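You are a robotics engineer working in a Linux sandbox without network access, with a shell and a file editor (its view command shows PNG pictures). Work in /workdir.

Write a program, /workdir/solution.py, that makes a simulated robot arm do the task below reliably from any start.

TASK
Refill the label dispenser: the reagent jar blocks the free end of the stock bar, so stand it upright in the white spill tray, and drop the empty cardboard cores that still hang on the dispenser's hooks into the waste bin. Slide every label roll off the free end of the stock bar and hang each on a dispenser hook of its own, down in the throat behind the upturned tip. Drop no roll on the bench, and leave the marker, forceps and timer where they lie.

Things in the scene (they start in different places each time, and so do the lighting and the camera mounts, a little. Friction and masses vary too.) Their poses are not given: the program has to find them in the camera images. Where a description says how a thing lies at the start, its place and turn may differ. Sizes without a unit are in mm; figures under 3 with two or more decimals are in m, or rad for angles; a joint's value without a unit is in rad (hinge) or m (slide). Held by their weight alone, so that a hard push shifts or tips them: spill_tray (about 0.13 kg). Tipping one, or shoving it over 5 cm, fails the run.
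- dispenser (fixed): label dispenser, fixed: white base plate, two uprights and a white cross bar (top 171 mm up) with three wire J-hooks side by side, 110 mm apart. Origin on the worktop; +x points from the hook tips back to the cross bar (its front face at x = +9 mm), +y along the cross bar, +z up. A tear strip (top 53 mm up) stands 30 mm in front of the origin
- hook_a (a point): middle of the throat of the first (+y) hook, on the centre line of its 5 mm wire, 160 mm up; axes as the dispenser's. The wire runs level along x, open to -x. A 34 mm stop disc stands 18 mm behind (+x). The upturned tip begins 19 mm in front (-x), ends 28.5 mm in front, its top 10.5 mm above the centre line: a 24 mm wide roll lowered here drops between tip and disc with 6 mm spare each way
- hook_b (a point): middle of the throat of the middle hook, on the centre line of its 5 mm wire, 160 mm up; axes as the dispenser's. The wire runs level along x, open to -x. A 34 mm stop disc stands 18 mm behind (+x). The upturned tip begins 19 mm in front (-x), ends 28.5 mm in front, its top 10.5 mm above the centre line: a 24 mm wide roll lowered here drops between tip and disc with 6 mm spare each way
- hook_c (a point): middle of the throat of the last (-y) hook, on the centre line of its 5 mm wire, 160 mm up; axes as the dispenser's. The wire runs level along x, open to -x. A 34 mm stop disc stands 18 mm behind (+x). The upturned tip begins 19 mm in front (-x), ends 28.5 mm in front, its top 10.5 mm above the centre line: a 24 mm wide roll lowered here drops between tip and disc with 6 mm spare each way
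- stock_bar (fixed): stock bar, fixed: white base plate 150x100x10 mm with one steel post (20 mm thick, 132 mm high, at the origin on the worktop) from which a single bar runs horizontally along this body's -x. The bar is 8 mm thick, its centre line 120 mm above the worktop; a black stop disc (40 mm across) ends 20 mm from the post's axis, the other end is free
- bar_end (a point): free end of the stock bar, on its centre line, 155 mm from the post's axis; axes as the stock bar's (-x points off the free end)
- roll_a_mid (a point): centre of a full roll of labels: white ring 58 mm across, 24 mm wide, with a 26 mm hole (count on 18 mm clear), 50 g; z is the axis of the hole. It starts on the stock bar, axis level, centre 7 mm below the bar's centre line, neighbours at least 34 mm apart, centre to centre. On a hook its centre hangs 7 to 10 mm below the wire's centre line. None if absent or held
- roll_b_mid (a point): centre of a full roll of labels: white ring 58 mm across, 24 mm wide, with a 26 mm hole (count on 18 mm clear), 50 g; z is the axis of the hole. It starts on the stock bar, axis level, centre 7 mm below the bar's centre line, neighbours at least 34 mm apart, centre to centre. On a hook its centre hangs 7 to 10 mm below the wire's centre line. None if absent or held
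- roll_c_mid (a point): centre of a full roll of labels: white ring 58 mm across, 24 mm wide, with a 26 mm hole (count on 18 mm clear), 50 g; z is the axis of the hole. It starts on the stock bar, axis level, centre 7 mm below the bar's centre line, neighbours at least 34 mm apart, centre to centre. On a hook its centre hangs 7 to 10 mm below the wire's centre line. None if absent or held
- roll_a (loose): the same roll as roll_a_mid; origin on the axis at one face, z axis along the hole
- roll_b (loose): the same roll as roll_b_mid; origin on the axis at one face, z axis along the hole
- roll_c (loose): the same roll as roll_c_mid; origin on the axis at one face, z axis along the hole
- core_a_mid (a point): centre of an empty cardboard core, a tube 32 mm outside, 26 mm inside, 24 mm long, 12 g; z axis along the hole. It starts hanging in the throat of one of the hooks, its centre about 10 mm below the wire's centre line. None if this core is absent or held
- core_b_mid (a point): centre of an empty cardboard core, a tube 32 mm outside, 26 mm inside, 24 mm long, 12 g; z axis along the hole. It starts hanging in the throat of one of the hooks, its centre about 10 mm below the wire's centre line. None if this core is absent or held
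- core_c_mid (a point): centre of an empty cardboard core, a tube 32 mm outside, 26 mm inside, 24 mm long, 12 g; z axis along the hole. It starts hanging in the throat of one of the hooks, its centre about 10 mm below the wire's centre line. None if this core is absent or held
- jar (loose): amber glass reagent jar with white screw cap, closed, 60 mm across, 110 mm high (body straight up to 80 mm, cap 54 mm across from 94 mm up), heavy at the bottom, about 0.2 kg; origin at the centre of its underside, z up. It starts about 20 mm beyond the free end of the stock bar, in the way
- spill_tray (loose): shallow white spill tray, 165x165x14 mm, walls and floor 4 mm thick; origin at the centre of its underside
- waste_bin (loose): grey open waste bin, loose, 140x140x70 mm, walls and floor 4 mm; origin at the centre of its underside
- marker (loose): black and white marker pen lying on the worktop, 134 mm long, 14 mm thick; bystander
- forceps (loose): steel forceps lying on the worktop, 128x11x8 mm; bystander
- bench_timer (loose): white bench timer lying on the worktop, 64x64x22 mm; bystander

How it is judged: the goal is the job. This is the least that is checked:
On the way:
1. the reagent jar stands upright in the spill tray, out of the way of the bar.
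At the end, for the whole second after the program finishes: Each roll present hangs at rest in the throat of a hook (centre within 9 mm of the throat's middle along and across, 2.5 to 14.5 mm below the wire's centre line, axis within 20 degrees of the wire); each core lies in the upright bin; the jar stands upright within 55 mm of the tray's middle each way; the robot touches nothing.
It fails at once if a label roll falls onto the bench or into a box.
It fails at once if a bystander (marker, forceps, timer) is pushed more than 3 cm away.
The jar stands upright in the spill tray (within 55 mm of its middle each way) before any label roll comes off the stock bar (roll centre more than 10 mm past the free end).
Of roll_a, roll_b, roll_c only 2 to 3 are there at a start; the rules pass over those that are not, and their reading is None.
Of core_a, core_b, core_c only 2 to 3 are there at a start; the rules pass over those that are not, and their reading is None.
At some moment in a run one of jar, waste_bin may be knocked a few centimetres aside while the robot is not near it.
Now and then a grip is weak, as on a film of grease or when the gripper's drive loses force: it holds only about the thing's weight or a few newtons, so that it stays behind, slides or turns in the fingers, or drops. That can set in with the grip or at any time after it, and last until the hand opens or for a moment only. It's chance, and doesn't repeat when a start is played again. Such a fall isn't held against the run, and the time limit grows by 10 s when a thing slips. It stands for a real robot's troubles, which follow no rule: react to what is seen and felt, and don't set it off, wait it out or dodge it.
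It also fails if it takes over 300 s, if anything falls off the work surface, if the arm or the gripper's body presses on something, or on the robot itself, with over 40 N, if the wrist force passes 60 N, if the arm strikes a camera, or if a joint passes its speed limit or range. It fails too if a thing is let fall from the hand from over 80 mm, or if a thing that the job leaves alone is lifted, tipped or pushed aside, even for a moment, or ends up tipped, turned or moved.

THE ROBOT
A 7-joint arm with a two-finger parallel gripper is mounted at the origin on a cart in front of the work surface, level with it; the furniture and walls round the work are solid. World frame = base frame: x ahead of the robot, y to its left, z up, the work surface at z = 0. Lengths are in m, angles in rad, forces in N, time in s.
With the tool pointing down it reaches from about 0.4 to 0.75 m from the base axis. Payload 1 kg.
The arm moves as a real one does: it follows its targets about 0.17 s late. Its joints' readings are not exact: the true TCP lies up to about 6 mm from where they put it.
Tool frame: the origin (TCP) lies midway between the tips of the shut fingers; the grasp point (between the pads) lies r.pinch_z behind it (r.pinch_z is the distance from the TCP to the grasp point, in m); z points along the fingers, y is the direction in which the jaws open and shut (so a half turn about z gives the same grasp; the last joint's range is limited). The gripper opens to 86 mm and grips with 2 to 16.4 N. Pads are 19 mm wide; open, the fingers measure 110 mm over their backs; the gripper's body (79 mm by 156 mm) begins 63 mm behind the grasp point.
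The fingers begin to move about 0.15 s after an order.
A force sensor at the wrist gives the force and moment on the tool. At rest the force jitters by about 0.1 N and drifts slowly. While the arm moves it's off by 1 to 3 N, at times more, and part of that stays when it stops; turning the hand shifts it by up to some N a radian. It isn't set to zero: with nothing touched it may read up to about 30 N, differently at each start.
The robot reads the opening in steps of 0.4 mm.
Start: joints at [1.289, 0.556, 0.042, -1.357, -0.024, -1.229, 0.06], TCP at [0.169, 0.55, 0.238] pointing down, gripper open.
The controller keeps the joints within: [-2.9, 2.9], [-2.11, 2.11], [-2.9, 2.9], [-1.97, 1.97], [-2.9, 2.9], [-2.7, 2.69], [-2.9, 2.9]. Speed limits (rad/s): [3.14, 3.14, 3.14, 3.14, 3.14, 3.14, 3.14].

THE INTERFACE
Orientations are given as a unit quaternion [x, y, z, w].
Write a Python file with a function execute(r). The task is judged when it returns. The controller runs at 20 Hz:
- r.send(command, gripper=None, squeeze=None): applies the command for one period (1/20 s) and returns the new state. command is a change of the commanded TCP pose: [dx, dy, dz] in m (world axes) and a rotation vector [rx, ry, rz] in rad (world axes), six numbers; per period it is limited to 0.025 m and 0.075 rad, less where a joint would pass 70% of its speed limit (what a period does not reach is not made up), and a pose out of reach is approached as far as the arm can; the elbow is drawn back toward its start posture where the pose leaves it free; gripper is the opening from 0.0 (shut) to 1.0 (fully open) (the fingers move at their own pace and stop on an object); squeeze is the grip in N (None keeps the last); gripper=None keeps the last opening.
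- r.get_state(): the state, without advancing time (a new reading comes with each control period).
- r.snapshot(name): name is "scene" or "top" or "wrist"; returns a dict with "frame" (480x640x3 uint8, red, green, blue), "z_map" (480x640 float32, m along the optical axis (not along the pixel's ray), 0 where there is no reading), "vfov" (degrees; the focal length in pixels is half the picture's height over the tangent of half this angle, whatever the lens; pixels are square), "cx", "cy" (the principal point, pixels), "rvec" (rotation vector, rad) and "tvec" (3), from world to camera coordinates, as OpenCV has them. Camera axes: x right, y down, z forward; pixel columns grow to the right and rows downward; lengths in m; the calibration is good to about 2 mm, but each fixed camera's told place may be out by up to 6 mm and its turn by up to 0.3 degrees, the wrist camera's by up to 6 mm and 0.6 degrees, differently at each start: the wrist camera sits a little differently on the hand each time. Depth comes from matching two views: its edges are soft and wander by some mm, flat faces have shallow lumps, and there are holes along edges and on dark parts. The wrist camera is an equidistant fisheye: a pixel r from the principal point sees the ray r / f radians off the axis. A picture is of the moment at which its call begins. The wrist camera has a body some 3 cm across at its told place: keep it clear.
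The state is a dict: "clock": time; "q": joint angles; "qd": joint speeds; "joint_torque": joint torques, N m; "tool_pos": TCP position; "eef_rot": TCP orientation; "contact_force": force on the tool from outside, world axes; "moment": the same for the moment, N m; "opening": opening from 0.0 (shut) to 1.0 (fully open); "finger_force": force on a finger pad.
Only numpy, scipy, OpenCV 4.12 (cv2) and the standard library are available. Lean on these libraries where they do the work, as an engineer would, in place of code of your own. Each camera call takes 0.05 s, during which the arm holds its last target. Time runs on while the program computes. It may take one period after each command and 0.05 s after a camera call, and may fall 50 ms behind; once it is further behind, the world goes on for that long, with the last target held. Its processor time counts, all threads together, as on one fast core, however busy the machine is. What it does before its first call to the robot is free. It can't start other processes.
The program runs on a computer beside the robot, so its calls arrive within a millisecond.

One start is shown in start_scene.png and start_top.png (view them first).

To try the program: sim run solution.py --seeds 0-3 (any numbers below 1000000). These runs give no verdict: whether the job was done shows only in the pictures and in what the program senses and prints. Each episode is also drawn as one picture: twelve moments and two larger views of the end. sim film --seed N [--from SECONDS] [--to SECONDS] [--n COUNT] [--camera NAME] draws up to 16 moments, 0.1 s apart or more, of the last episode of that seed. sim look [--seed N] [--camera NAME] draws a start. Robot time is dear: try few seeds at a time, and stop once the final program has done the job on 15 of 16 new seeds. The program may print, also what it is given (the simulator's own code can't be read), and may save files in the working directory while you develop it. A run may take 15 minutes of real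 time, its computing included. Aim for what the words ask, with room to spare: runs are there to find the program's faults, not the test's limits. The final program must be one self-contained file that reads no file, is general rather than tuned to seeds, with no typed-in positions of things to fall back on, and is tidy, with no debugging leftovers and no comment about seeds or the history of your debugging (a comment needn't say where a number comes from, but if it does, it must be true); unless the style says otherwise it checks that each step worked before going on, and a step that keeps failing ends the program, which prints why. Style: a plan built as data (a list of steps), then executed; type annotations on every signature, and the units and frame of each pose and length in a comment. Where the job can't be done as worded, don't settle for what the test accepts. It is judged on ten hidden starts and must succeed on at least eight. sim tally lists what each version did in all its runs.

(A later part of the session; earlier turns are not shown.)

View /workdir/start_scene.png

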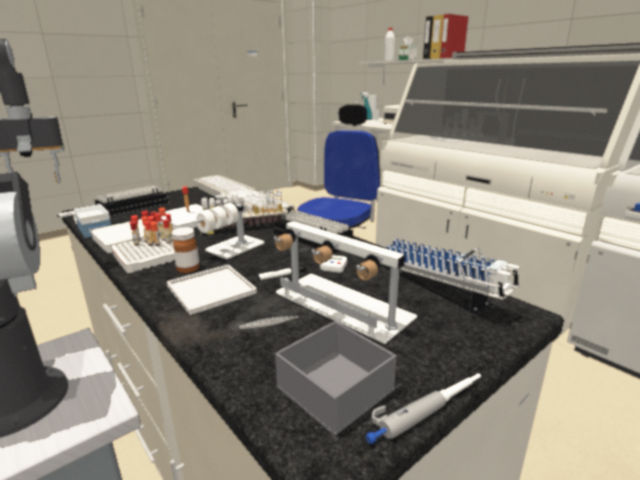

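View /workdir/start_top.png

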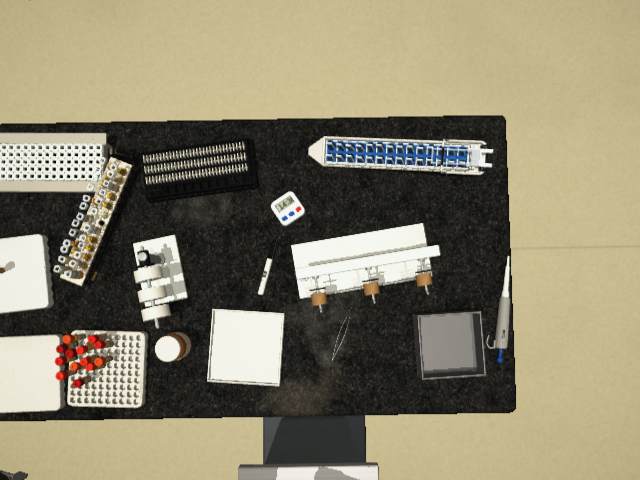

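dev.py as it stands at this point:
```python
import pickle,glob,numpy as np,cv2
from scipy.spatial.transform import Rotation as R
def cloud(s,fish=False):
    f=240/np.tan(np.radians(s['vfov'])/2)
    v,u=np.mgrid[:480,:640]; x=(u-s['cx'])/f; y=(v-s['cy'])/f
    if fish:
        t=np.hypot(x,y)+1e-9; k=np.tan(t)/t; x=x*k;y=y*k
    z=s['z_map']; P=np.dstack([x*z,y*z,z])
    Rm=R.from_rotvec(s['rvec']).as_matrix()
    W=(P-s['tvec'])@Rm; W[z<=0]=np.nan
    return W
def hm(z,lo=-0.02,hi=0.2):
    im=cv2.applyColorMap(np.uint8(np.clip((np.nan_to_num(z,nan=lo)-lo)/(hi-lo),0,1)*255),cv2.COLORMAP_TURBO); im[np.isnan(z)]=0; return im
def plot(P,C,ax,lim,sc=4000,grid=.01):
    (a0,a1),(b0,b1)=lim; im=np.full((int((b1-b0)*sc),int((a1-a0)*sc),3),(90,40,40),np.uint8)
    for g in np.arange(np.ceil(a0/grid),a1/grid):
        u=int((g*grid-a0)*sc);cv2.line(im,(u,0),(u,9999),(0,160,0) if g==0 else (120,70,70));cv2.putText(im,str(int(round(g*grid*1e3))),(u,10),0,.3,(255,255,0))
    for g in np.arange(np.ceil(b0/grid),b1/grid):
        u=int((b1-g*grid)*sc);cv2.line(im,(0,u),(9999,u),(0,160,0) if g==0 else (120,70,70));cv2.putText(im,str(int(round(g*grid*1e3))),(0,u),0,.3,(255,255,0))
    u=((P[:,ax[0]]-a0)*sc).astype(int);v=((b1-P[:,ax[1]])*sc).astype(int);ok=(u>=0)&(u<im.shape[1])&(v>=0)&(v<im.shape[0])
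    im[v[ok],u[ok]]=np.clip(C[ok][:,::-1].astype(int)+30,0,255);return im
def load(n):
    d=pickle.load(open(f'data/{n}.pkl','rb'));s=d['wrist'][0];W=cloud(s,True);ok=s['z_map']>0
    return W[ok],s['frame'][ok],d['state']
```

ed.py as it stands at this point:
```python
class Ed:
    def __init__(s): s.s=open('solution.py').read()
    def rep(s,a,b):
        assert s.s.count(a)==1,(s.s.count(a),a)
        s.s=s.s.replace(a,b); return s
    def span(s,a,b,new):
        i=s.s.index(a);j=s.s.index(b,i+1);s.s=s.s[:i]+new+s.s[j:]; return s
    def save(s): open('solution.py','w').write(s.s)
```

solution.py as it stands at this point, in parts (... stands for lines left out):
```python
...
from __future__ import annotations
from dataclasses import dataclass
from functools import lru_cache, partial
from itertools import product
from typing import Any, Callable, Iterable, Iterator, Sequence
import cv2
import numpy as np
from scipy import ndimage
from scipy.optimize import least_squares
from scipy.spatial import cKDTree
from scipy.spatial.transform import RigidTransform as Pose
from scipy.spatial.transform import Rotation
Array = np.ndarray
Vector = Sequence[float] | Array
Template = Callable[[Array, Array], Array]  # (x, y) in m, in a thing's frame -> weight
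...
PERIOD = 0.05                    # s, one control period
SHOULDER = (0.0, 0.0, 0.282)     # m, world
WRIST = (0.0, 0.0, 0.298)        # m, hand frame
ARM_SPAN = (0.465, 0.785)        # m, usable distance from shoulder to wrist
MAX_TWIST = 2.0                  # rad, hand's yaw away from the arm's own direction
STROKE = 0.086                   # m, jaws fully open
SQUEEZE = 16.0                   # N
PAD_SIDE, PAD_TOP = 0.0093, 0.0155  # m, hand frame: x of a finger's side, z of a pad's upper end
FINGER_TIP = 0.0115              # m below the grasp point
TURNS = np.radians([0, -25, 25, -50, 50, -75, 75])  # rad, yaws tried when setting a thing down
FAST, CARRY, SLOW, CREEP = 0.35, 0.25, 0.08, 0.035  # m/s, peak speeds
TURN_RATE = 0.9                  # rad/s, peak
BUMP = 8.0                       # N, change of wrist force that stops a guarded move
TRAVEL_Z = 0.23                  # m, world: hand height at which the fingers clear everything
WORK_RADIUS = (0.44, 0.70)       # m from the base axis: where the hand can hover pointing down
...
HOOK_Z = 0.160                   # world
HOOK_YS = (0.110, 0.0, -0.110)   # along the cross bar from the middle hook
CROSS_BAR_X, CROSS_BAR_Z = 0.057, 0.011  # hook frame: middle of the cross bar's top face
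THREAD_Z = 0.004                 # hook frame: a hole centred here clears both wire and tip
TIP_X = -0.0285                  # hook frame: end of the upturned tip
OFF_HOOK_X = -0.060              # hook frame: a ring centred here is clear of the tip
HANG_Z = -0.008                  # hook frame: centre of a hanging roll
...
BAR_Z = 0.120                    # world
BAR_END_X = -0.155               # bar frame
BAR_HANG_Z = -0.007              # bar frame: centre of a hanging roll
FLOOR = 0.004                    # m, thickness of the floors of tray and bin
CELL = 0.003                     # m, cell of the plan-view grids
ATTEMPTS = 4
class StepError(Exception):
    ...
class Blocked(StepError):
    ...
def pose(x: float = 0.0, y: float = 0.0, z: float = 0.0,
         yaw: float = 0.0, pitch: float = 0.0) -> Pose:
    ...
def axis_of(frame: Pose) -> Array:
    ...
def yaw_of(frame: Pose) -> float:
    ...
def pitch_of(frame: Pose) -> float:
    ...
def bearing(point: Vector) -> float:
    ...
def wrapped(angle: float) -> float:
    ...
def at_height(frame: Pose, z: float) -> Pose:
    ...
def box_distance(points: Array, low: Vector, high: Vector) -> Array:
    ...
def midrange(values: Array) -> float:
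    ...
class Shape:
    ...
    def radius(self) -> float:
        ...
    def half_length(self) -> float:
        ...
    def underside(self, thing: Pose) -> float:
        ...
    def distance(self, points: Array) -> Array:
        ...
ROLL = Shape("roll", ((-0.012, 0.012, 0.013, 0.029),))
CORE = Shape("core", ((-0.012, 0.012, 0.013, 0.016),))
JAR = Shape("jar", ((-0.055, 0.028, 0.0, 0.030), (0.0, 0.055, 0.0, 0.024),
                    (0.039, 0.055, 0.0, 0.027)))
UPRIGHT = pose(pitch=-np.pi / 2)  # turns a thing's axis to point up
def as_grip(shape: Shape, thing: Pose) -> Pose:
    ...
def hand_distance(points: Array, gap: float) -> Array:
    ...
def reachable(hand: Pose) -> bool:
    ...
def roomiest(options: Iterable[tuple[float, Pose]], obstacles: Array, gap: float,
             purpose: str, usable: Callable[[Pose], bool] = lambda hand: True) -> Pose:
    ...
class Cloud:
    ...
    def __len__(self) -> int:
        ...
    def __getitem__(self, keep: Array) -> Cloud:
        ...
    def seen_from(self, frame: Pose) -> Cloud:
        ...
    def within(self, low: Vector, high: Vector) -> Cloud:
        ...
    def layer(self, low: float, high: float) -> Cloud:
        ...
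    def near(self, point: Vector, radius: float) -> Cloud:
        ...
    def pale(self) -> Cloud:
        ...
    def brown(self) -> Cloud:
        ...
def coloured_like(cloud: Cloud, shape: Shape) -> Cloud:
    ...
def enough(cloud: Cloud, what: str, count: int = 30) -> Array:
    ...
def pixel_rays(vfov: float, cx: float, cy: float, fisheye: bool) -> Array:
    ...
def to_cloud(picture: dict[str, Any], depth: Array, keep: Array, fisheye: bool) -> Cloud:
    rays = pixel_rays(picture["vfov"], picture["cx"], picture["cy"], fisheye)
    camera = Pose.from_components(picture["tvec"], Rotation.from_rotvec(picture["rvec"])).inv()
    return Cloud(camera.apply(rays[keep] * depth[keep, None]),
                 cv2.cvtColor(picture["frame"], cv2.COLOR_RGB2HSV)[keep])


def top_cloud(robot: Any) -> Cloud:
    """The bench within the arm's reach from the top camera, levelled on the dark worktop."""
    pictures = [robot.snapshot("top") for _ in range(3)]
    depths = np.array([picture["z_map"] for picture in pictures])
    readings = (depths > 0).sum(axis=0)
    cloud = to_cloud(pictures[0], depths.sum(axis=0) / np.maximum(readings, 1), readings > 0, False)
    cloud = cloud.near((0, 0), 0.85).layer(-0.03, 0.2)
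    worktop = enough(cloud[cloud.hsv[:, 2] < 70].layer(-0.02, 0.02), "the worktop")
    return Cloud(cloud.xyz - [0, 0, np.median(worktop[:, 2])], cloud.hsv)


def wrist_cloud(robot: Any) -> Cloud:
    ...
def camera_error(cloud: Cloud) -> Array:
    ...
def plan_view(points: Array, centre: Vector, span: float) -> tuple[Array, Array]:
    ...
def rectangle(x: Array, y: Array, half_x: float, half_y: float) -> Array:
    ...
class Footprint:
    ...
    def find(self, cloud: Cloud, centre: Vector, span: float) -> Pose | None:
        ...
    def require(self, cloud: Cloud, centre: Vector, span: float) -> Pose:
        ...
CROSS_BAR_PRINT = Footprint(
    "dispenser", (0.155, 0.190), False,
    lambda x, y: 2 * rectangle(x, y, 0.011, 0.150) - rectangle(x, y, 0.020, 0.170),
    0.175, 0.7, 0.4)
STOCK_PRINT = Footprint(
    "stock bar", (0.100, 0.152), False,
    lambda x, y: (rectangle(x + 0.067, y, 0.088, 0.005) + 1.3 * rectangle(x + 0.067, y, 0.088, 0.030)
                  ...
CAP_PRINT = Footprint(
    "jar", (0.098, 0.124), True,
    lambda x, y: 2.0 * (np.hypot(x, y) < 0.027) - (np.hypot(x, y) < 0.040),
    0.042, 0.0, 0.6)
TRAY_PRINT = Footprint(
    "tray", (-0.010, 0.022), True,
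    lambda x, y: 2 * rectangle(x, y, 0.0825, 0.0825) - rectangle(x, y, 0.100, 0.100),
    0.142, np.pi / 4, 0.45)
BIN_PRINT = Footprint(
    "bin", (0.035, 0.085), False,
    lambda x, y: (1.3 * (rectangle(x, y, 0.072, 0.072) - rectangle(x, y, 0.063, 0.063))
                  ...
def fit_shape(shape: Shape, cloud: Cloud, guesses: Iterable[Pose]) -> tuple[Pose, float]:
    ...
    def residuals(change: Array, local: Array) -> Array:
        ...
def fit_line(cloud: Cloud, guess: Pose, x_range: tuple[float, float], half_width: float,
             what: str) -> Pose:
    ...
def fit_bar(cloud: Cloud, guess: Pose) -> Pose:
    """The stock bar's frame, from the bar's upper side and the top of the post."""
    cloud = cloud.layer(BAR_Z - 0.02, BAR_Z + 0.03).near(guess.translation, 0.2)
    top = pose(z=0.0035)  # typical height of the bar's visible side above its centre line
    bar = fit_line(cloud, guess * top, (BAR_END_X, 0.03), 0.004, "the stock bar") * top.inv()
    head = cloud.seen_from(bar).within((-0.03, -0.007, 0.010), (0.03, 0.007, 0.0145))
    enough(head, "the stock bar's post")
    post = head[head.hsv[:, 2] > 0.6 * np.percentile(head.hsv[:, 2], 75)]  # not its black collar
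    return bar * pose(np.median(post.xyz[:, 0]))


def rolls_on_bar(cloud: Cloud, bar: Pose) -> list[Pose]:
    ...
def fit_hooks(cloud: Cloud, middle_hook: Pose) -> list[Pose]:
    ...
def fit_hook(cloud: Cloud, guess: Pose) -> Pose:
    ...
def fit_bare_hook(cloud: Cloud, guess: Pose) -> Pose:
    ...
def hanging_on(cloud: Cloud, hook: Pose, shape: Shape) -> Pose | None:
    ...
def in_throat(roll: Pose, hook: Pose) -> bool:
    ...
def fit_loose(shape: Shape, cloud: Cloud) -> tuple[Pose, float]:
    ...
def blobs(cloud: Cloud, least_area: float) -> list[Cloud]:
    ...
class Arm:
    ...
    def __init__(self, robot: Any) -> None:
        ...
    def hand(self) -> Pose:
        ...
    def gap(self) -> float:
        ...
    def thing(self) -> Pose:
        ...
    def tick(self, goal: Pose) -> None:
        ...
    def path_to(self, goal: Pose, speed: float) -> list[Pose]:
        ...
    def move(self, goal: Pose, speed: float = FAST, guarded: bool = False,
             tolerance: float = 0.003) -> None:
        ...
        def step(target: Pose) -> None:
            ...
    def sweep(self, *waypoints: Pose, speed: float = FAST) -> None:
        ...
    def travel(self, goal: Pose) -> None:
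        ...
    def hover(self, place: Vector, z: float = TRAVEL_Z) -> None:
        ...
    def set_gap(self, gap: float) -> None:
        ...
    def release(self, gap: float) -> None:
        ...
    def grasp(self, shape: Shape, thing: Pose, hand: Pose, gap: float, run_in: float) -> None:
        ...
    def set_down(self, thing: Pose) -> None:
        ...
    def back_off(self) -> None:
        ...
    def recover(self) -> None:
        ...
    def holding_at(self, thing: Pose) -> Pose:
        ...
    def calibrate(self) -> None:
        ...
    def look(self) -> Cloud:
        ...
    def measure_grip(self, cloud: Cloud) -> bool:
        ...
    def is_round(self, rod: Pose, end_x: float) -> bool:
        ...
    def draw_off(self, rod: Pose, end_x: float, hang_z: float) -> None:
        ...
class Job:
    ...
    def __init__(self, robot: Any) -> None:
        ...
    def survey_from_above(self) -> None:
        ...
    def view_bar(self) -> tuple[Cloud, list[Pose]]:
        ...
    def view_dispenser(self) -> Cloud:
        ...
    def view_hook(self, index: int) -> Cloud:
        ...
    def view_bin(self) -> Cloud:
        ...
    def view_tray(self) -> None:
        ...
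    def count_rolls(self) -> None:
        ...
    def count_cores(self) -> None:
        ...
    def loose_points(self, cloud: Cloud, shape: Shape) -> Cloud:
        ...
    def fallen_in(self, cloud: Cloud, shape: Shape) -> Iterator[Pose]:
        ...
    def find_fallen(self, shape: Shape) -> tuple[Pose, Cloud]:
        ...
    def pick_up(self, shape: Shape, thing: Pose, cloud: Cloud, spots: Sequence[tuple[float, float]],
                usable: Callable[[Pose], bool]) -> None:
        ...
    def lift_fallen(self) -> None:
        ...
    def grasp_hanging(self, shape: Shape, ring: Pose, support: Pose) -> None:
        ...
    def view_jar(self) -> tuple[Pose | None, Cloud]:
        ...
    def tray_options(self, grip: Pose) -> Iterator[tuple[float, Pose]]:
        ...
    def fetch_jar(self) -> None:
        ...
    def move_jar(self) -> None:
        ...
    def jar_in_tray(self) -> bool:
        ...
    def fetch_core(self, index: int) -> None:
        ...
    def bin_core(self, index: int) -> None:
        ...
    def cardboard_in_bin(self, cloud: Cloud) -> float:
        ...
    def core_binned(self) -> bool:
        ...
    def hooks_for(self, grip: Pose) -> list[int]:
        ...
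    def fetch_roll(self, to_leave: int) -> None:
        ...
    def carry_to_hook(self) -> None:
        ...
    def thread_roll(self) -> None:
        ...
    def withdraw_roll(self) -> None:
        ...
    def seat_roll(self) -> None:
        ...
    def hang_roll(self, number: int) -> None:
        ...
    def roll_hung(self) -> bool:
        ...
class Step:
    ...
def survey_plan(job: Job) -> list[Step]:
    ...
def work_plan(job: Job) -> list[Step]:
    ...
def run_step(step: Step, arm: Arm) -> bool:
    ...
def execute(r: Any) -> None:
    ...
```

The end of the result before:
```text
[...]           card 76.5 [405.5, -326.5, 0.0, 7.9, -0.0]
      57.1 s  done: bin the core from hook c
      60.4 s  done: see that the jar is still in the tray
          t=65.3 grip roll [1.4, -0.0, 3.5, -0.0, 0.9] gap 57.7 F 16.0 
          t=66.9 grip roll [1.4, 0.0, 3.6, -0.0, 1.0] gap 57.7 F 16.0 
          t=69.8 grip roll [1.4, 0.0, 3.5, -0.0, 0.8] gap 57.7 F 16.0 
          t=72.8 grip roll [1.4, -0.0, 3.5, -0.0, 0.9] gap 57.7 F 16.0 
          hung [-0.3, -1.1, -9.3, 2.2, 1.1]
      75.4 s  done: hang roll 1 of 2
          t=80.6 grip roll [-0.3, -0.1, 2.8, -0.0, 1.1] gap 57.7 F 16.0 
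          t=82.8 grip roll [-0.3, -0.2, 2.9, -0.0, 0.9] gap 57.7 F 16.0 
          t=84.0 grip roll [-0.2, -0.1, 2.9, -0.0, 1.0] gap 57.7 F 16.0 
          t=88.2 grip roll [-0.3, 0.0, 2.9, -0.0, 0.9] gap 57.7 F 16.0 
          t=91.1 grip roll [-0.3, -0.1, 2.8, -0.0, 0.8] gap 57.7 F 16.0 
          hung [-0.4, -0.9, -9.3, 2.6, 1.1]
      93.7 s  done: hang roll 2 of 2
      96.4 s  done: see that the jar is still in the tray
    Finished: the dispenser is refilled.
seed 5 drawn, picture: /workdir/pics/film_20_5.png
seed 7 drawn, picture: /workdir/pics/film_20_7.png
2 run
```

```bash
cd /workdir; cat >> dev.py <<'E'
def err(n):
    import solution as S
    d=pickle.load(open(f'data/{n}.pkl','rb'));P=S.Pose.from_matrix
    return S.Cloud(d['xyz'].astype(float),d['hsv']),{k:P(v) for k,v in d.items() if k in('hand','grip','jar','tray','bin','bar','hooks')},d
def rgb(c): return cv2.cvtColor(c.hsv[None],cv2.COLOR_HSV2RGB)[0]
E
python3 -c "
from dev import *
c,p,d=err('e1974_1');c=c.seen_from(p['bar']).layer(-.012,.03);C=rgb(c);k=abs(c.xyz[:,2]-.002)<.008
cv2.imwrite('m.png',np.hstack([plot(c.xyz[k],C[k],(0,1),((-.19,.04),(-.04,.04))),plot(c.xyz,C,(0,2),((-.19,.04),(-.04,.04)))]))"
```

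View /workdir/m.png

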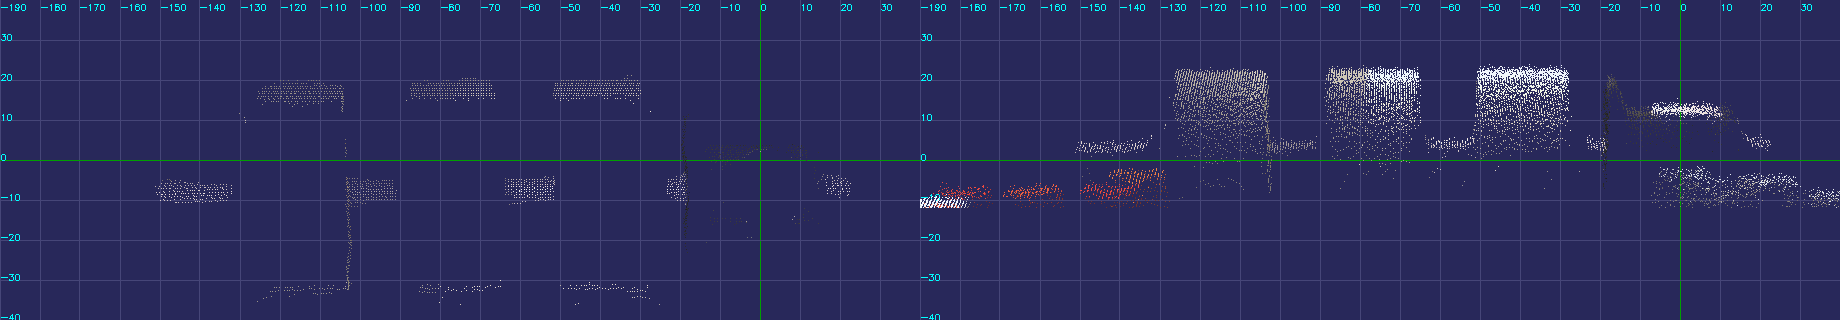

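```bash
cd /workdir; python3 - <<'E'
from ed import Ed
e=Ed()
e.rep('''    bar = fit_line(cloud, guess * top,''','''    x, y, z = cloud.seen_from(guess).xyz.T
    slices = np.round(x / 0.002)
    bare = cloud[~np.isin(slices, slices[(z > 0.014) & (np.abs(y) < 0.035)])]  # between the rolls
    bar = fit_line(bare, guess * top,''')
e.rep("(z > 0.014)","(z > 0.015)")
e.save()
E
python3 -c "
from dev import *; import solution as S
c,p,d=err('e1974_1')
def f(p): return np.round(np.r_[p.translation*1e3,np.degrees(S.yaw_of(p))],1).tolist()
for dz in (-.005,0,.005):
  for dy in (-.008,0,.015):
    for yaw in (-.06,.06):
      b=S.fit_bar(c,p['bar']*S.pose(.008,dy,dz,yaw));print(f(b),len(S.rolls_on_bar(c,b)))
"; sim run dbg.py --seeds 5,6,8-11 > out.txt; grep -v "bare\|card\|done: [scm][ueo][reua]" out.txt
```

```text
[619.4, 272.1, 120.2, 6.0] 3
[619.4, 272.1, 120.2, 6.0] 3
[619.4, 272.1, 120.1, 6.0] 3
[619.4, 272.0, 120.1, 5.9] 3
[619.4, 272.1, 120.1, 6.0] 3
[619.4, 272.1, 120.2, 6.0] 3
[619.4, 272.1, 120.2, 6.0] 3
[619.4, 272.1, 120.2, 6.0] 3
[619.4, 272.1, 120.1, 6.0] 3
[619.4, 272.1, 120.2, 6.0] 3
[619.4, 272.1, 120.1, 6.0] 3
[619.4, 272.1, 120.2, 6.0] 3
[600.9, 270.9, 128.8, 5.9] 0
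[600.9, 271.6, 128.8, 3.6] 0
[600.9, 270.8, 128.8, 6.2] 0
[600.9, 271.1, 128.8, 5.5] 0
[601.0, 270.1, 128.8, 6.5] 0
[601.0, 270.3, 128.8, 5.8] 0
seed 5: ran (143.42 s, 2.12 s of it while the program computed)
  peaks (forces smoothed over 0.04 s; joint_speed as a share of its limit): {'wrist_N': 5.59, 'joint_speed': 0.26}
  printed:
          t=17.2 grip jar [-0.9, 0.2, -11.9, 0.0, -85.4] gap 59.9 F 16.0 
          t=21.3 grip jar [-0.8, -0.2, -12.0, 0.0, -85.3] gap 59.9 F 16.0 
      26.6 s  done: stand the jar in the tray
          t=30.78 force 2.8 gap 31.0
          t=30.88 force 16.0 gap 30.7
          t=31.3 grip core [0.2, -0.1, -2.4, 0.0, -0.0] gap 30.7 F 16.0 SLIP
          dump /workdir/data/e1974_1.pkl
      32.7 s  trouble in 'bin the core from hook a': the core slid in the fingers
          t=40.4 grip core [0.4, 0.6, 3.1, -0.0, 0.0] gap 30.7 F 16.0 
      47.5 s  done: bin the core from hook a
          t=52.7 grip core [0.2, 0.3, 3.8, 0.0, -0.4] gap 30.7 F 16.0 
      61.1 s  done: bin the core from hook b
          t=69.5 grip core [-0.3, -0.5, -0.3, 0.0, -0.1] gap 31.0 F 16.0 
          t=69.76 force 11.1 gap 31.0
          t=75.32 force 9.1 gap 31.0
      77.3 s  done: bin the core from hook c
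          t=86.8 grip roll [0.5, 0.0, 3.8, -0.0, 0.6] gap 57.7 F 15.9 
          t=88.3 grip roll [0.5, 0.1, 3.9, -0.0, 0.4] gap 57.7 F 15.9 
          t=94.0 grip roll [0.6, 0.1, 3.8, -0.0, 0.4] gap 57.7 F 15.9 
          t=97.0 grip roll [0.6, 0.0, 3.8, -0.0, 0.3] gap 57.7 F 15.9 
          hung [1.4, -0.8, -9.7, 2.4, 0.3]
      99.5 s  done: hang roll 1 of 3
          t=106.5 grip roll [-2.0, 0.0, 3.0, -0.0, 0.6] gap 57.7 F 12.2 
          t=108.1 grip roll [-2.0, -0.1, 3.1, -0.0, 0.6] gap 57.7 F 12.2 
          t=109.3 grip roll [-2.0, 0.1, 3.1, -0.0, 0.5] gap 57.7 F 12.2 
          t=114.3 grip roll [-2.0, 0.1, 3.1, -0.0, 0.4] gap 57.7 F 12.2 
          t=117.2 grip roll [-1.9, 0.1, 3.1, -0.0, 0.7] gap 57.7 F 12.2 
          hung [0.3, -0.9, -9.7, 2.7, 0.9]
     119.8 s  done: hang roll 2 of 3
          t=126.5 grip roll [-1.4, -0.1, 2.7, -0.0, 0.5] gap 57.7 F 15.9 
          t=128.8 grip roll [-1.3, 0.0, 2.8, -0.0, 0.5] gap 57.7 F 15.9 
          t=130.0 grip roll [-1.3, -0.0, 2.8, -0.0, 0.6] gap 57.7 F 15.9 
          t=134.3 grip roll [-1.3, 0.0, 2.8, -0.0, 0.6] gap 57.7 F 15.9 
          t=137.2 grip roll [-1.3, -0.1, 2.7, -0.0, 0.6] gap 57.7 F 15.9 
          hung [0.6, -0.9, -9.8, 2.7, 0.8]
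     139.8 s  done: hang roll 3 of 3
    Finished: the dispenser is refilled.
seed 6: ran (111.22 s, 2.47 s of it while the program computed)
  peaks (forces smoothed over 0.04 s; joint_speed as a share of its limit): {'wrist_N': 3.93, 'joint_speed': 0.28}
  printed:
          t=17.3 grip jar [0.3, 0.3, -46.5, -0.0, -90.4] gap 53.8 F 16.0 
          t=20.8 grip jar [0.3, 0.3, -46.4, -0.0, -90.3] gap 53.8 F 16.0 
      25.7 s  done: stand the jar in the tray
          t=29.80 force 4.6 gap 31.0
          t=30.5 grip core [0.5, 0.5, 3.2, -0.0, 0.5] gap 31.0 F 3.2 
          t=35.54 force 3.2 gap 31.0
      37.6 s  done: bin the core from hook a
          t=42.9 grip core [0.2, -0.2, 3.7, -0.0, 0.1] gap 31.0 F 16.0 
      50.5 s  done: bin the core from hook b
          t=56.6 grip core [0.1, 0.2, 3.8, 0.0, -0.3] gap 30.7 F 16.0 
      64.5 s  done: bin the core from hook c
          t=73.3 grip roll [-1.5, -0.1, 3.6, -0.0, 1.0] gap 57.7 F 16.0 
          t=74.9 grip roll [-1.5, -0.1, 3.6, -0.0, 1.1] gap 57.7 F 16.0 
          t=76.2 grip roll [-1.4, -0.2, 3.7, -0.0, 0.8] gap 57.7 F 16.0 
          t=81.5 grip roll [-1.4, -0.1, 3.6, -0.0, 0.8] gap 57.7 F 16.0 
          t=84.3 grip roll [-1.5, -0.1, 3.6, -0.0, 1.0] gap 57.7 F 16.0 
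          hung [1.0, -0.5, -9.5, 2.5, 1.0]
      86.8 s  done: hang roll 1 of 2
          t=94.0 grip roll [0.9, -0.1, 3.6, -0.0, 0.9] gap 57.7 F 16.0 
          t=96.2 grip roll [0.9, -0.1, 3.6, -0.0, 0.8] gap 57.7 F 16.0 
          t=97.5 grip roll [0.9, -0.0, 3.6, -0.0, 1.0] gap 57.7 F 16.0 
          t=102.0 grip roll [0.9, -0.1, 3.6, -0.0, 1.2] gap 57.7 F 16.0 
          t=105.0 grip roll [0.9, 0.0, 3.7, -0.0, 0.9] gap 57.7 F 16.0 
          hung [1.2, -0.6, -9.5, 1.9, 0.6]
     107.6 s  done: hang roll 2 of 2
    Finished: the dispenser is refilled.
seed 8: ran (90.35 s, 2.8 s of it while the program computed)
  peaks (forces smoothed over 0.04 s; joint_speed as a share of its limit): {'wrist_N': 7.68, 'joint_speed': 0.29}
  printed:
          t=16.7 grip jar [0.7, -0.0, -11.6, -0.0, -95.6] gap 59.9 F 16.0 
          t=18.7 grip jar [0.8, 0.0, -11.6, -0.0, -95.7] gap 59.9 F 16.0 
      22.9 s  done: stand the jar in the tray
          t=27.9 grip core [-1.9, 0.4, 4.4, -0.0, 0.2] gap 31.0 F 16.0 
      35.1 s  done: bin the core from hook a
          t=40.0 grip core [-0.5, 0.1, 2.8, 0.0, -0.8] gap 30.7 F 16.0 
      46.7 s  done: bin the core from hook c
          t=54.5 grip roll [-0.7, 0.0, 2.5, -0.0, 0.8] gap 57.7 F 15.9 
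          t=56.0 grip roll [-0.7, -0.0, 2.6, -0.0, 0.7] gap 57.7 F 15.9 
          t=61.1 grip roll [-0.7, -0.0, 2.5, -0.0, 0.7] gap 57.7 F 15.9 
          t=64.1 grip roll [-0.7, -0.0, 2.5, -0.0, 0.8] gap 57.7 F 15.9 
          hung [1.4, -0.9, -9.6, 2.7, 0.6]
      66.6 s  done: hang roll 1 of 2
          t=73.3 grip roll [-2.4, -0.0, 3.3, -0.0, 0.4] gap 57.7 F 16.0 
          t=75.5 grip roll [-2.4, -0.0, 3.4, -0.0, 0.4] gap 57.7 F 16.0 
          t=76.9 grip roll [-2.4, -0.0, 3.4, -0.0, 0.5] gap 57.7 F 16.0 
          t=81.1 grip roll [-2.4, 0.0, 3.3, -0.0, 0.3] gap 57.7 F 16.0 
          t=84.0 grip roll [-2.4, -0.0, 3.3, -0.0, 0.2] gap 57.7 F 16.0 
          hung [0.8, -1.1, -9.5, 2.5, 0.6]
      86.6 s  done: hang roll 2 of 2
    Finished: the dispenser is refilled.
seed 9: ran (133.27 s, 2.27 s of it while the program computed)
  peaks (forces smoothed over 0.04 s; joint_speed as a share of its limit): {'wrist_N': 6.33, 'joint_speed': 0.29}
  printed:
          t=17.9 grip jar [-3.7, -0.6, -12.4, 0.0, -80.9] gap 59.9 F 16.0 
          t=23.0 grip jar [-3.4, -0.3, -12.5, 0.0, -81.0] gap 59.9 F 16.0 
      30.4 s  done: stand the jar in the tray
          t=34.77 force 9.0 gap 31.0
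          t=35.6 grip core [0.1, 0.0, -7.9, 0.0, -0.9] gap 31.0 F 0.3 SLIP
          t=36.42 force 0.3 gap 31.0
          dump /workdir/data/e1944_1.pkl
      36.8 s  trouble in 'bin the core from hook a': the core slid in the fingers
          t=44.27 force 12.0 gap 31.0
          t=44.57 force 16.0 gap 30.7
          t=45.0 grip core [0.0, 0.5, 1.4, 0.0, -1.9] gap 30.7 F 16.0 
      52.6 s  done: bin the core from hook a
          t=60.0 grip core [-0.5, 0.3, 3.9, 0.0, -0.9] gap 30.7 F 16.0 
      68.0 s  done: bin the core from hook b
          t=74.7 grip core [0.1, 0.3, 3.1, 0.0, -1.6] gap 31.0 F 16.0 
      83.2 s  done: bin the core from hook c
          t=93.6 grip roll [-2.5, -0.1, 1.8, -0.0, 0.2] gap 57.7 F 16.0 
          t=95.2 grip roll [-2.5, -0.2, 1.9, -0.0, 0.2] gap 57.7 F 16.0 
          t=96.5 grip roll [-2.5, -0.1, 1.8, -0.0, 0.2] gap 57.7 F 16.0 
          t=102.1 grip roll [-2.5, -0.2, 1.9, -0.0, 0.1] gap 57.7 F 16.0 
          t=102.9 grip roll [-2.5, -0.1, 1.8, -0.0, 0.3] gap 57.7 F 16.0 
          t=105.9 grip roll [-2.5, -0.1, 1.8, -0.0, 0.2] gap 57.7 F 16.0 
          hung [0.4, -0.9, -10.0, 2.6, 0.1]
     108.5 s  done: hang roll 1 of 2
          t=115.7 grip roll [0.5, -0.0, 1.9, -0.0, 0.2] gap 57.7 F 15.9 
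          t=118.0 grip roll [0.5, -0.0, 1.9, -0.0, 0.4] gap 57.7 F 15.9 
          t=119.3 grip roll [0.6, 0.0, 2.0, -0.0, 0.3] gap 57.7 F 15.9 
          t=124.2 grip roll [0.6, 0.0, 1.9, -0.0, 0.2] gap 57.7 F 15.9 
          t=127.1 grip roll [0.6, -0.0, 1.9, -0.0, 0.2] gap 57.7 F 15.9 
          hung [-0.1, -0.9, -10.0, 2.7, 0.4]
     129.6 s  done: hang roll 2 of 2
    Finished: the dispenser is refilled.
seed 10: ran (108.11 s, 1.26 s of it while the program computed)
  peaks (forces smoothed over 0.04 s; joint_speed as a share of its limit): {'wrist_N': 4.64, 'joint_speed': 0.3}
  printed:
          t=13.5 grip jar [-0.1, -0.1, -12.6, -0.0, -90.8] gap 59.6 F 16.0 
          t=15.4 grip jar [-0.1, -0.2, -12.6, -0.0, -90.9] gap 59.6 F 16.0 
      19.9 s  done: stand the jar in the tray
          t=24.6 grip core [-0.6, 0.2, 3.2, -0.0, 0.1] gap 30.7 F 16.0 
      31.8 s  done: bin the core from hook b
          t=36.6 grip core [-0.9, -0.1, 2.7, -0.0, 0.2] gap 30.7 F 16.0 
      44.5 s  done: bin the core from hook c
          t=52.2 grip roll [0.1, -0.3, 3.9, -0.0, 0.4] gap 57.7 F 16.0 
          t=53.8 grip roll [0.1, -0.1, 4.0, -0.0, 0.5] gap 57.7 F 16.0 
          t=58.7 grip roll [0.2, -0.2, 3.9, -0.0, 0.4] gap 57.7 F 16.0 
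          t=61.7 grip roll [0.2, -0.3, 3.9, -0.0, 0.2] gap 57.7 F 16.0 
          hung [1.0, -1.0, -9.7, 2.7, 0.8]
      64.2 s  done: hang roll 1 of 3
          t=70.6 grip roll [-2.3, -0.2, 3.2, -0.0, 0.3] gap 57.7 F 16.0 
          t=72.2 grip roll [-2.3, -0.2, 3.2, -0.0, 0.5] gap 57.7 F 16.0 
          t=73.4 grip roll [-2.3, -0.3, 3.3, -0.0, 0.5] gap 57.7 F 16.0 
          t=77.7 grip roll [-2.2, -0.3, 3.3, -0.0, 0.3] gap 57.7 F 16.0 
          t=80.6 grip roll [-2.3, -0.3, 3.2, -0.0, 0.3] gap 57.7 F 16.0 
          hung [0.9, -0.8, -9.7, 2.1, 0.7]
      83.1 s  done: hang roll 2 of 3
          t=89.4 grip roll [0.2, -0.1, 3.0, -0.0, 0.6] gap 57.7 F 16.0 
          t=91.8 grip roll [0.2, -0.2, 2.9, -0.0, 0.6] gap 57.7 F 16.0 
          t=93.0 grip roll [0.2, -0.2, 3.0, -0.0, 0.6] gap 57.7 F 16.0 
          t=96.7 grip roll [0.2, -0.2, 3.0, -0.0, 0.6] gap 57.7 F 16.0 
          t=99.2 grip roll [0.2, -0.2, 3.0, -0.0, 0.6] gap 57.7 F 16.0 
          t=102.0 grip roll [0.3, -0.2, 3.0, -0.0, 0.3] gap 57.7 F 16.0 
          hung [0.1, -0.8, -9.7, 2.6, 0.1]
     104.7 s  done: hang roll 3 of 3
    Finished: the dispenser is refilled.
seed 11: ran (96.09 s, 1.44 s of it while the program computed)
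  peaks (forces smoothed over 0.04 s; joint_speed as a share of its limit): {'wrist_N': 4.48, 'joint_speed': 0.29}
  printed:
          t=17.3 grip jar [-3.0, -0.1, -12.6, 0.0, -80.1] gap 59.6 F 16.0 
          t=20.8 grip jar [-2.6, -0.3, -12.5, 0.0, -80.3] gap 59.6 F 16.0 
      27.3 s  done: stand the jar in the tray
          t=31.8 grip core [0.4, 0.3, 3.2, 0.0, -0.2] gap 30.7 F 16.0 
      38.8 s  done: bin the core from hook b
          t=43.1 grip core [0.1, 0.1, 2.7, 0.0, -0.1] gap 30.7 F 16.0 
      53.8 s  done: bin the core from hook c
          t=62.0 grip roll [0.2, 0.0, 3.0, -0.0, 1.1] gap 57.7 F 15.9 
          t=63.6 grip roll [0.2, -0.0, 2.9, -0.0, 1.1] gap 57.7 F 15.9 
          t=67.2 grip roll [0.3, -0.0, 2.9, -0.0, 1.0] gap 57.7 F 15.9 
          t=68.3 grip roll [0.3, -0.0, 2.9, -0.0, 0.8] gap 57.7 F 15.9 
          t=71.2 grip roll [0.2, -0.1, 2.9, -0.0, 1.2] gap 57.7 F 15.9 
          hung [0.1, -1.0, -9.7, 2.7, 0.6]
      73.8 s  done: hang roll 1 of 2
          t=79.2 grip roll [-1.8, -0.2, 2.7, -0.0, 1.0] gap 57.7 F 15.9 
          t=80.7 grip roll [-1.8, -0.2, 2.8, -0.0, 1.1] gap 57.7 F 15.9 
          t=81.9 grip roll [-1.8, -0.1, 2.8, -0.0, 1.1] gap 57.7 F 15.9 
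          t=86.7 grip roll [-1.8, 0.0, 2.8, -0.0, 0.7] gap 57.7 F 15.9 
          t=89.6 grip roll [-1.8, -0.1, 2.8, -0.0, 0.8] gap 57.7 F 15.9 
          hung [-0.1, -0.9, -9.5, 2.8, 0.5]
      92.2 s  done: hang roll 2 of 2
    Finished: the dispenser is refilled.
seed 5 drawn, picture: /workdir/pics/film_26_5.png
seed 6 drawn, picture: /workdir/pics/film_26_6.png
seed 8 drawn, picture: /workdir/pics/film_26_8.png
seed 9 drawn, picture: /workdir/pics/film_26_9.png
seed 10 drawn, picture: /workdir/pics/film_26_10.png
seed 11 drawn, picture: /workdir/pics/film_26_11.png
6 run
```

```bash
cd /workdir; python3 - <<'E'
from ed import Ed
e=Ed()
e.rep('''    cloud = cloud.layer(BAR_Z - 0.02, BAR_Z + 0.03).near(guess.translation, 0.2)
''','''    cloud = cloud.near(guess.translation[:2], 0.2)
    guess = at_height(guess, BAR_Z + worktop_level(cloud))
    cloud = cloud.layer(BAR_Z - 0.02, BAR_Z + 0.035)
''')
e.rep('''    worktop = enough(cloud[cloud.hsv[:, 2] < 70].layer(-0.02, 0.02), "the worktop")
    return Cloud(cloud.xyz - [0, 0, np.median(worktop[:, 2])], cloud.hsv)
''','''    return Cloud(cloud.xyz - [0, 0, worktop_level(cloud)], cloud.hsv)
''')
e.rep("def top_cloud(",'''def worktop_level(cloud: Cloud) -> float:
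    """Height in m at which a cloud shows the dark worktop, which truly lies at zero."""
    return float(np.median(enough(cloud[cloud.hsv[:, 2] < 70].layer(-0.02, 0.02), "the worktop")[:, 2]))


def top_cloud(''')
e.rep("levelled on the dark worktop","levelled on the worktop")
e.save()
E
cat > inj_t.py <<'E'
import sys; sys.path.insert(0,'/workdir')
import solution as S, dbg, numpy as np
DROPS=__DROPS__   # shape name -> seconds after leaving its support
class Proxy:
    def __init__(s,r): s.r=r;s.pinch_z=r.pinch_z;s.get_state=r.get_state;s.snapshot=r.snapshot;s.at=None;s.n=0
    def send(s,c,gripper=None,squeeze=None):
        if s.at is not None:
            s.at-=1
            if s.at<0: s.at=None;s.n=4;s.g=s.r.get_state()['opening']+.08;print('   INJECT',s.r.get_state()['clock'],s.r.get_state()['tool_pos'].round(3))
        if s.n: s.n-=1;gripper=s.g
        return s.r.send(c,gripper=gripper,squeeze=squeeze)
def execute(r):
    dbg.patch(r);p=Proxy(r);do=S.Arm.draw_off
    def draw(self,*a):
        do(self,*a)
        if self.held.name in DROPS: p.at=int(DROPS.pop(self.held.name)*20)
    S.Arm.draw_off=draw
    ro=S.roomiest
    def room(o,ob,g,purpose,*a):
        h=ro(o,ob,g,purpose,*a);print('      ',purpose,dbg.f(h))
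        if 'tray' in purpose and 'jar' in DROPS: p.at=int(DROPS.pop('jar')*20)
        return h
    S.roomiest=room
    ff=S.Job.find_fallen
    def find(self,sh): t,c=ff(self,sh);print('      fallen',t.translation.round(3),S.axis_of(t).round(2),self.arm.state['clock']);return t,c
    S.Job.find_fallen=find
    S.execute(p)
E
cat > inj.sh <<'E'
sed "s/__DROPS__/$2/" inj_t.py > inj.py; sim run inj.py --seeds $1 > out.txt; grep -v "bare\|card\|done: [scm][ueo][reua]" out.txt
E
sh inj.sh 4,8 "dict(core=1.2,roll=1.5)"
```

```text
seed 4: ran (79.38 s, 3.28 s of it while the program computed)
  peaks (forces smoothed over 0.04 s; joint_speed as a share of its limit): {'wrist_N': 4.32, 'joint_speed': 0.27}
  printed:
           grip the jar [451.9, 284.2, 102.0, 32.2, -0.0]
          t=15.1 grip jar [-0.0, 0.1, -46.5, -0.0, -90.4] gap 53.8 F 16.0 
           stand the jar in the tray [423.7, 148.6, 105.5, 18.1, 0.5]
          t=16.4 grip jar [-0.1, 0.1, -46.5, -0.0, -90.4] gap 53.8 F 16.0 
      20.9 s  done: stand the jar in the tray
          t=27.9 grip core [-1.1, 0.3, 4.1, 0.0, -0.3] gap 31.0 F 16.0 
       INJECT 30.525 [ 0.424 -0.234  0.22 ]
          t=30.73 force 0.0 gap 34.3
          dump /workdir/data/e1957_1.pkl
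      31.0 s  trouble in 'bin the core from hook b': the core slipped in the fingers
          t=31.02 force 0.0 gap 18.0
      32.0 s  done: bin the core from hook b
          t=36.5 grip core [0.0, 0.2, 2.8, 0.0, -0.4] gap 30.7 F 16.0 
           lower the core into the bin [395.5, -285.5, 56.0, -35.8, 0.0]
      43.3 s  done: bin the core from hook c
          t=51.7 grip roll [-1.2, -0.1, 2.9, -0.0, 0.7] gap 57.7 F 16.0 
          t=53.3 grip roll [-1.2, -0.1, 3.0, -0.0, 0.7] gap 57.7 F 16.0 
          t=54.5 grip roll [-1.2, -0.1, 3.0, -0.0, 0.9] gap 57.7 F 16.0 
       INJECT 56.1083 [0.519 0.147 0.169]
          t=56.31 force 0.0 gap 61.4
          dump /workdir/data/e1957_2.pkl
      56.6 s  trouble in 'hang roll 1 of 2': the roll slipped in the fingers
          t=56.61 force 0.0 gap 44.8
          fallen [0.592 0.08  0.012] [-0.01 -0.    1.  ] 64.9667
          dump /workdir/data/e1957_3.pkl
      65.0 s  trouble in 'hang roll 1 of 2': no room or reach to grip the roll
          fallen [0.592 0.08  0.012] [-0. -0.  1.] 71.2667
      71.3 s  trouble in 'hang roll 1 of 2': no room or reach to grip the roll
          fallen [0.592 0.079 0.012] [-0.01 -0.    1.  ] 77.75
      77.8 s  trouble in 'hang roll 1 of 2': no room or reach to grip the roll
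    Stopped: 'hang roll 1 of 2' failed 4 times, for the reasons above.
seed 8: ran (82.83 s, 3.68 s of it while the program computed)
  peaks (forces smoothed over 0.04 s; joint_speed as a share of its limit): {'wrist_N': 7.94, 'joint_speed': 0.29}
  printed:
           grip the jar [476.1, 245.5, 67.8, -2.7, 5.0]
          t=16.5 grip jar [1.2, -0.0, -11.6, -0.0, -95.7] gap 59.9 F 16.0 
           stand the jar in the tray [435.9, 31.4, 70.6, 4.3, 5.7]
          t=18.5 grip jar [1.2, -0.1, -11.6, -0.0, -95.6] gap 59.9 F 16.0 
          dump /workdir/data/e1100_1.pkl
      23.0 s  done: stand the jar in the tray
          t=28.0 grip core [-2.1, 0.2, 4.3, 0.0, -0.6] gap 31.0 F 15.9 
       INJECT 30.7083 [ 0.463 -0.191  0.219]
          t=30.91 force 0.0 gap 34.3
          dump /workdir/data/e1100_2.pkl
      31.2 s  trouble in 'bin the core from hook a': the core slipped in the fingers
          t=31.21 force 0.0 gap 18.0
      32.2 s  done: bin the core from hook a
          t=37.1 grip core [-0.2, 0.0, 2.6, -0.0, 0.3] gap 30.7 F 16.0 
           lower the core into the bin [466.5, -179.3, 56.0, 2.7, -0.0]
      45.1 s  done: bin the core from hook c
          t=53.3 grip roll [-0.1, -0.1, 3.3, -0.0, 0.9] gap 57.7 F 16.0 
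          t=54.8 grip roll [-0.1, 0.0, 3.3, -0.0, 0.9] gap 57.7 F 16.0 
       INJECT 56.3833 [0.503 0.103 0.168]
          t=56.58 force 0.0 gap 61.4
          dump /workdir/data/e1100_3.pkl
      56.8 s  trouble in 'hang roll 1 of 2': the roll slipped in the fingers
          t=56.88 force 0.0 gap 44.8
          fallen [ 0.479 -0.014  0.033] [0.92 0.39 0.03] 67.3917
      67.4 s  trouble in 'hang roll 1 of 2': no room or reach to grip the roll
          fallen [ 0.479 -0.014  0.032] [0.93 0.38 0.02] 74.4833
      74.5 s  trouble in 'hang roll 1 of 2': no room or reach to grip the roll
          fallen [ 0.479 -0.014  0.033] [0.92 0.38 0.01] 81.35
      81.3 s  trouble in 'hang roll 1 of 2': no room or reach to grip the roll
    Stopped: 'hang roll 1 of 2' failed 4 times, for the reasons above.
seed 4 drawn, picture: /workdir/pics/film_28_4.png
seed 8 drawn, picture: /workdir/pics/film_28_8.png
2 run
```

View /workdir/pics/film_28_4.png

View /workdir/pics/film_28_8.png

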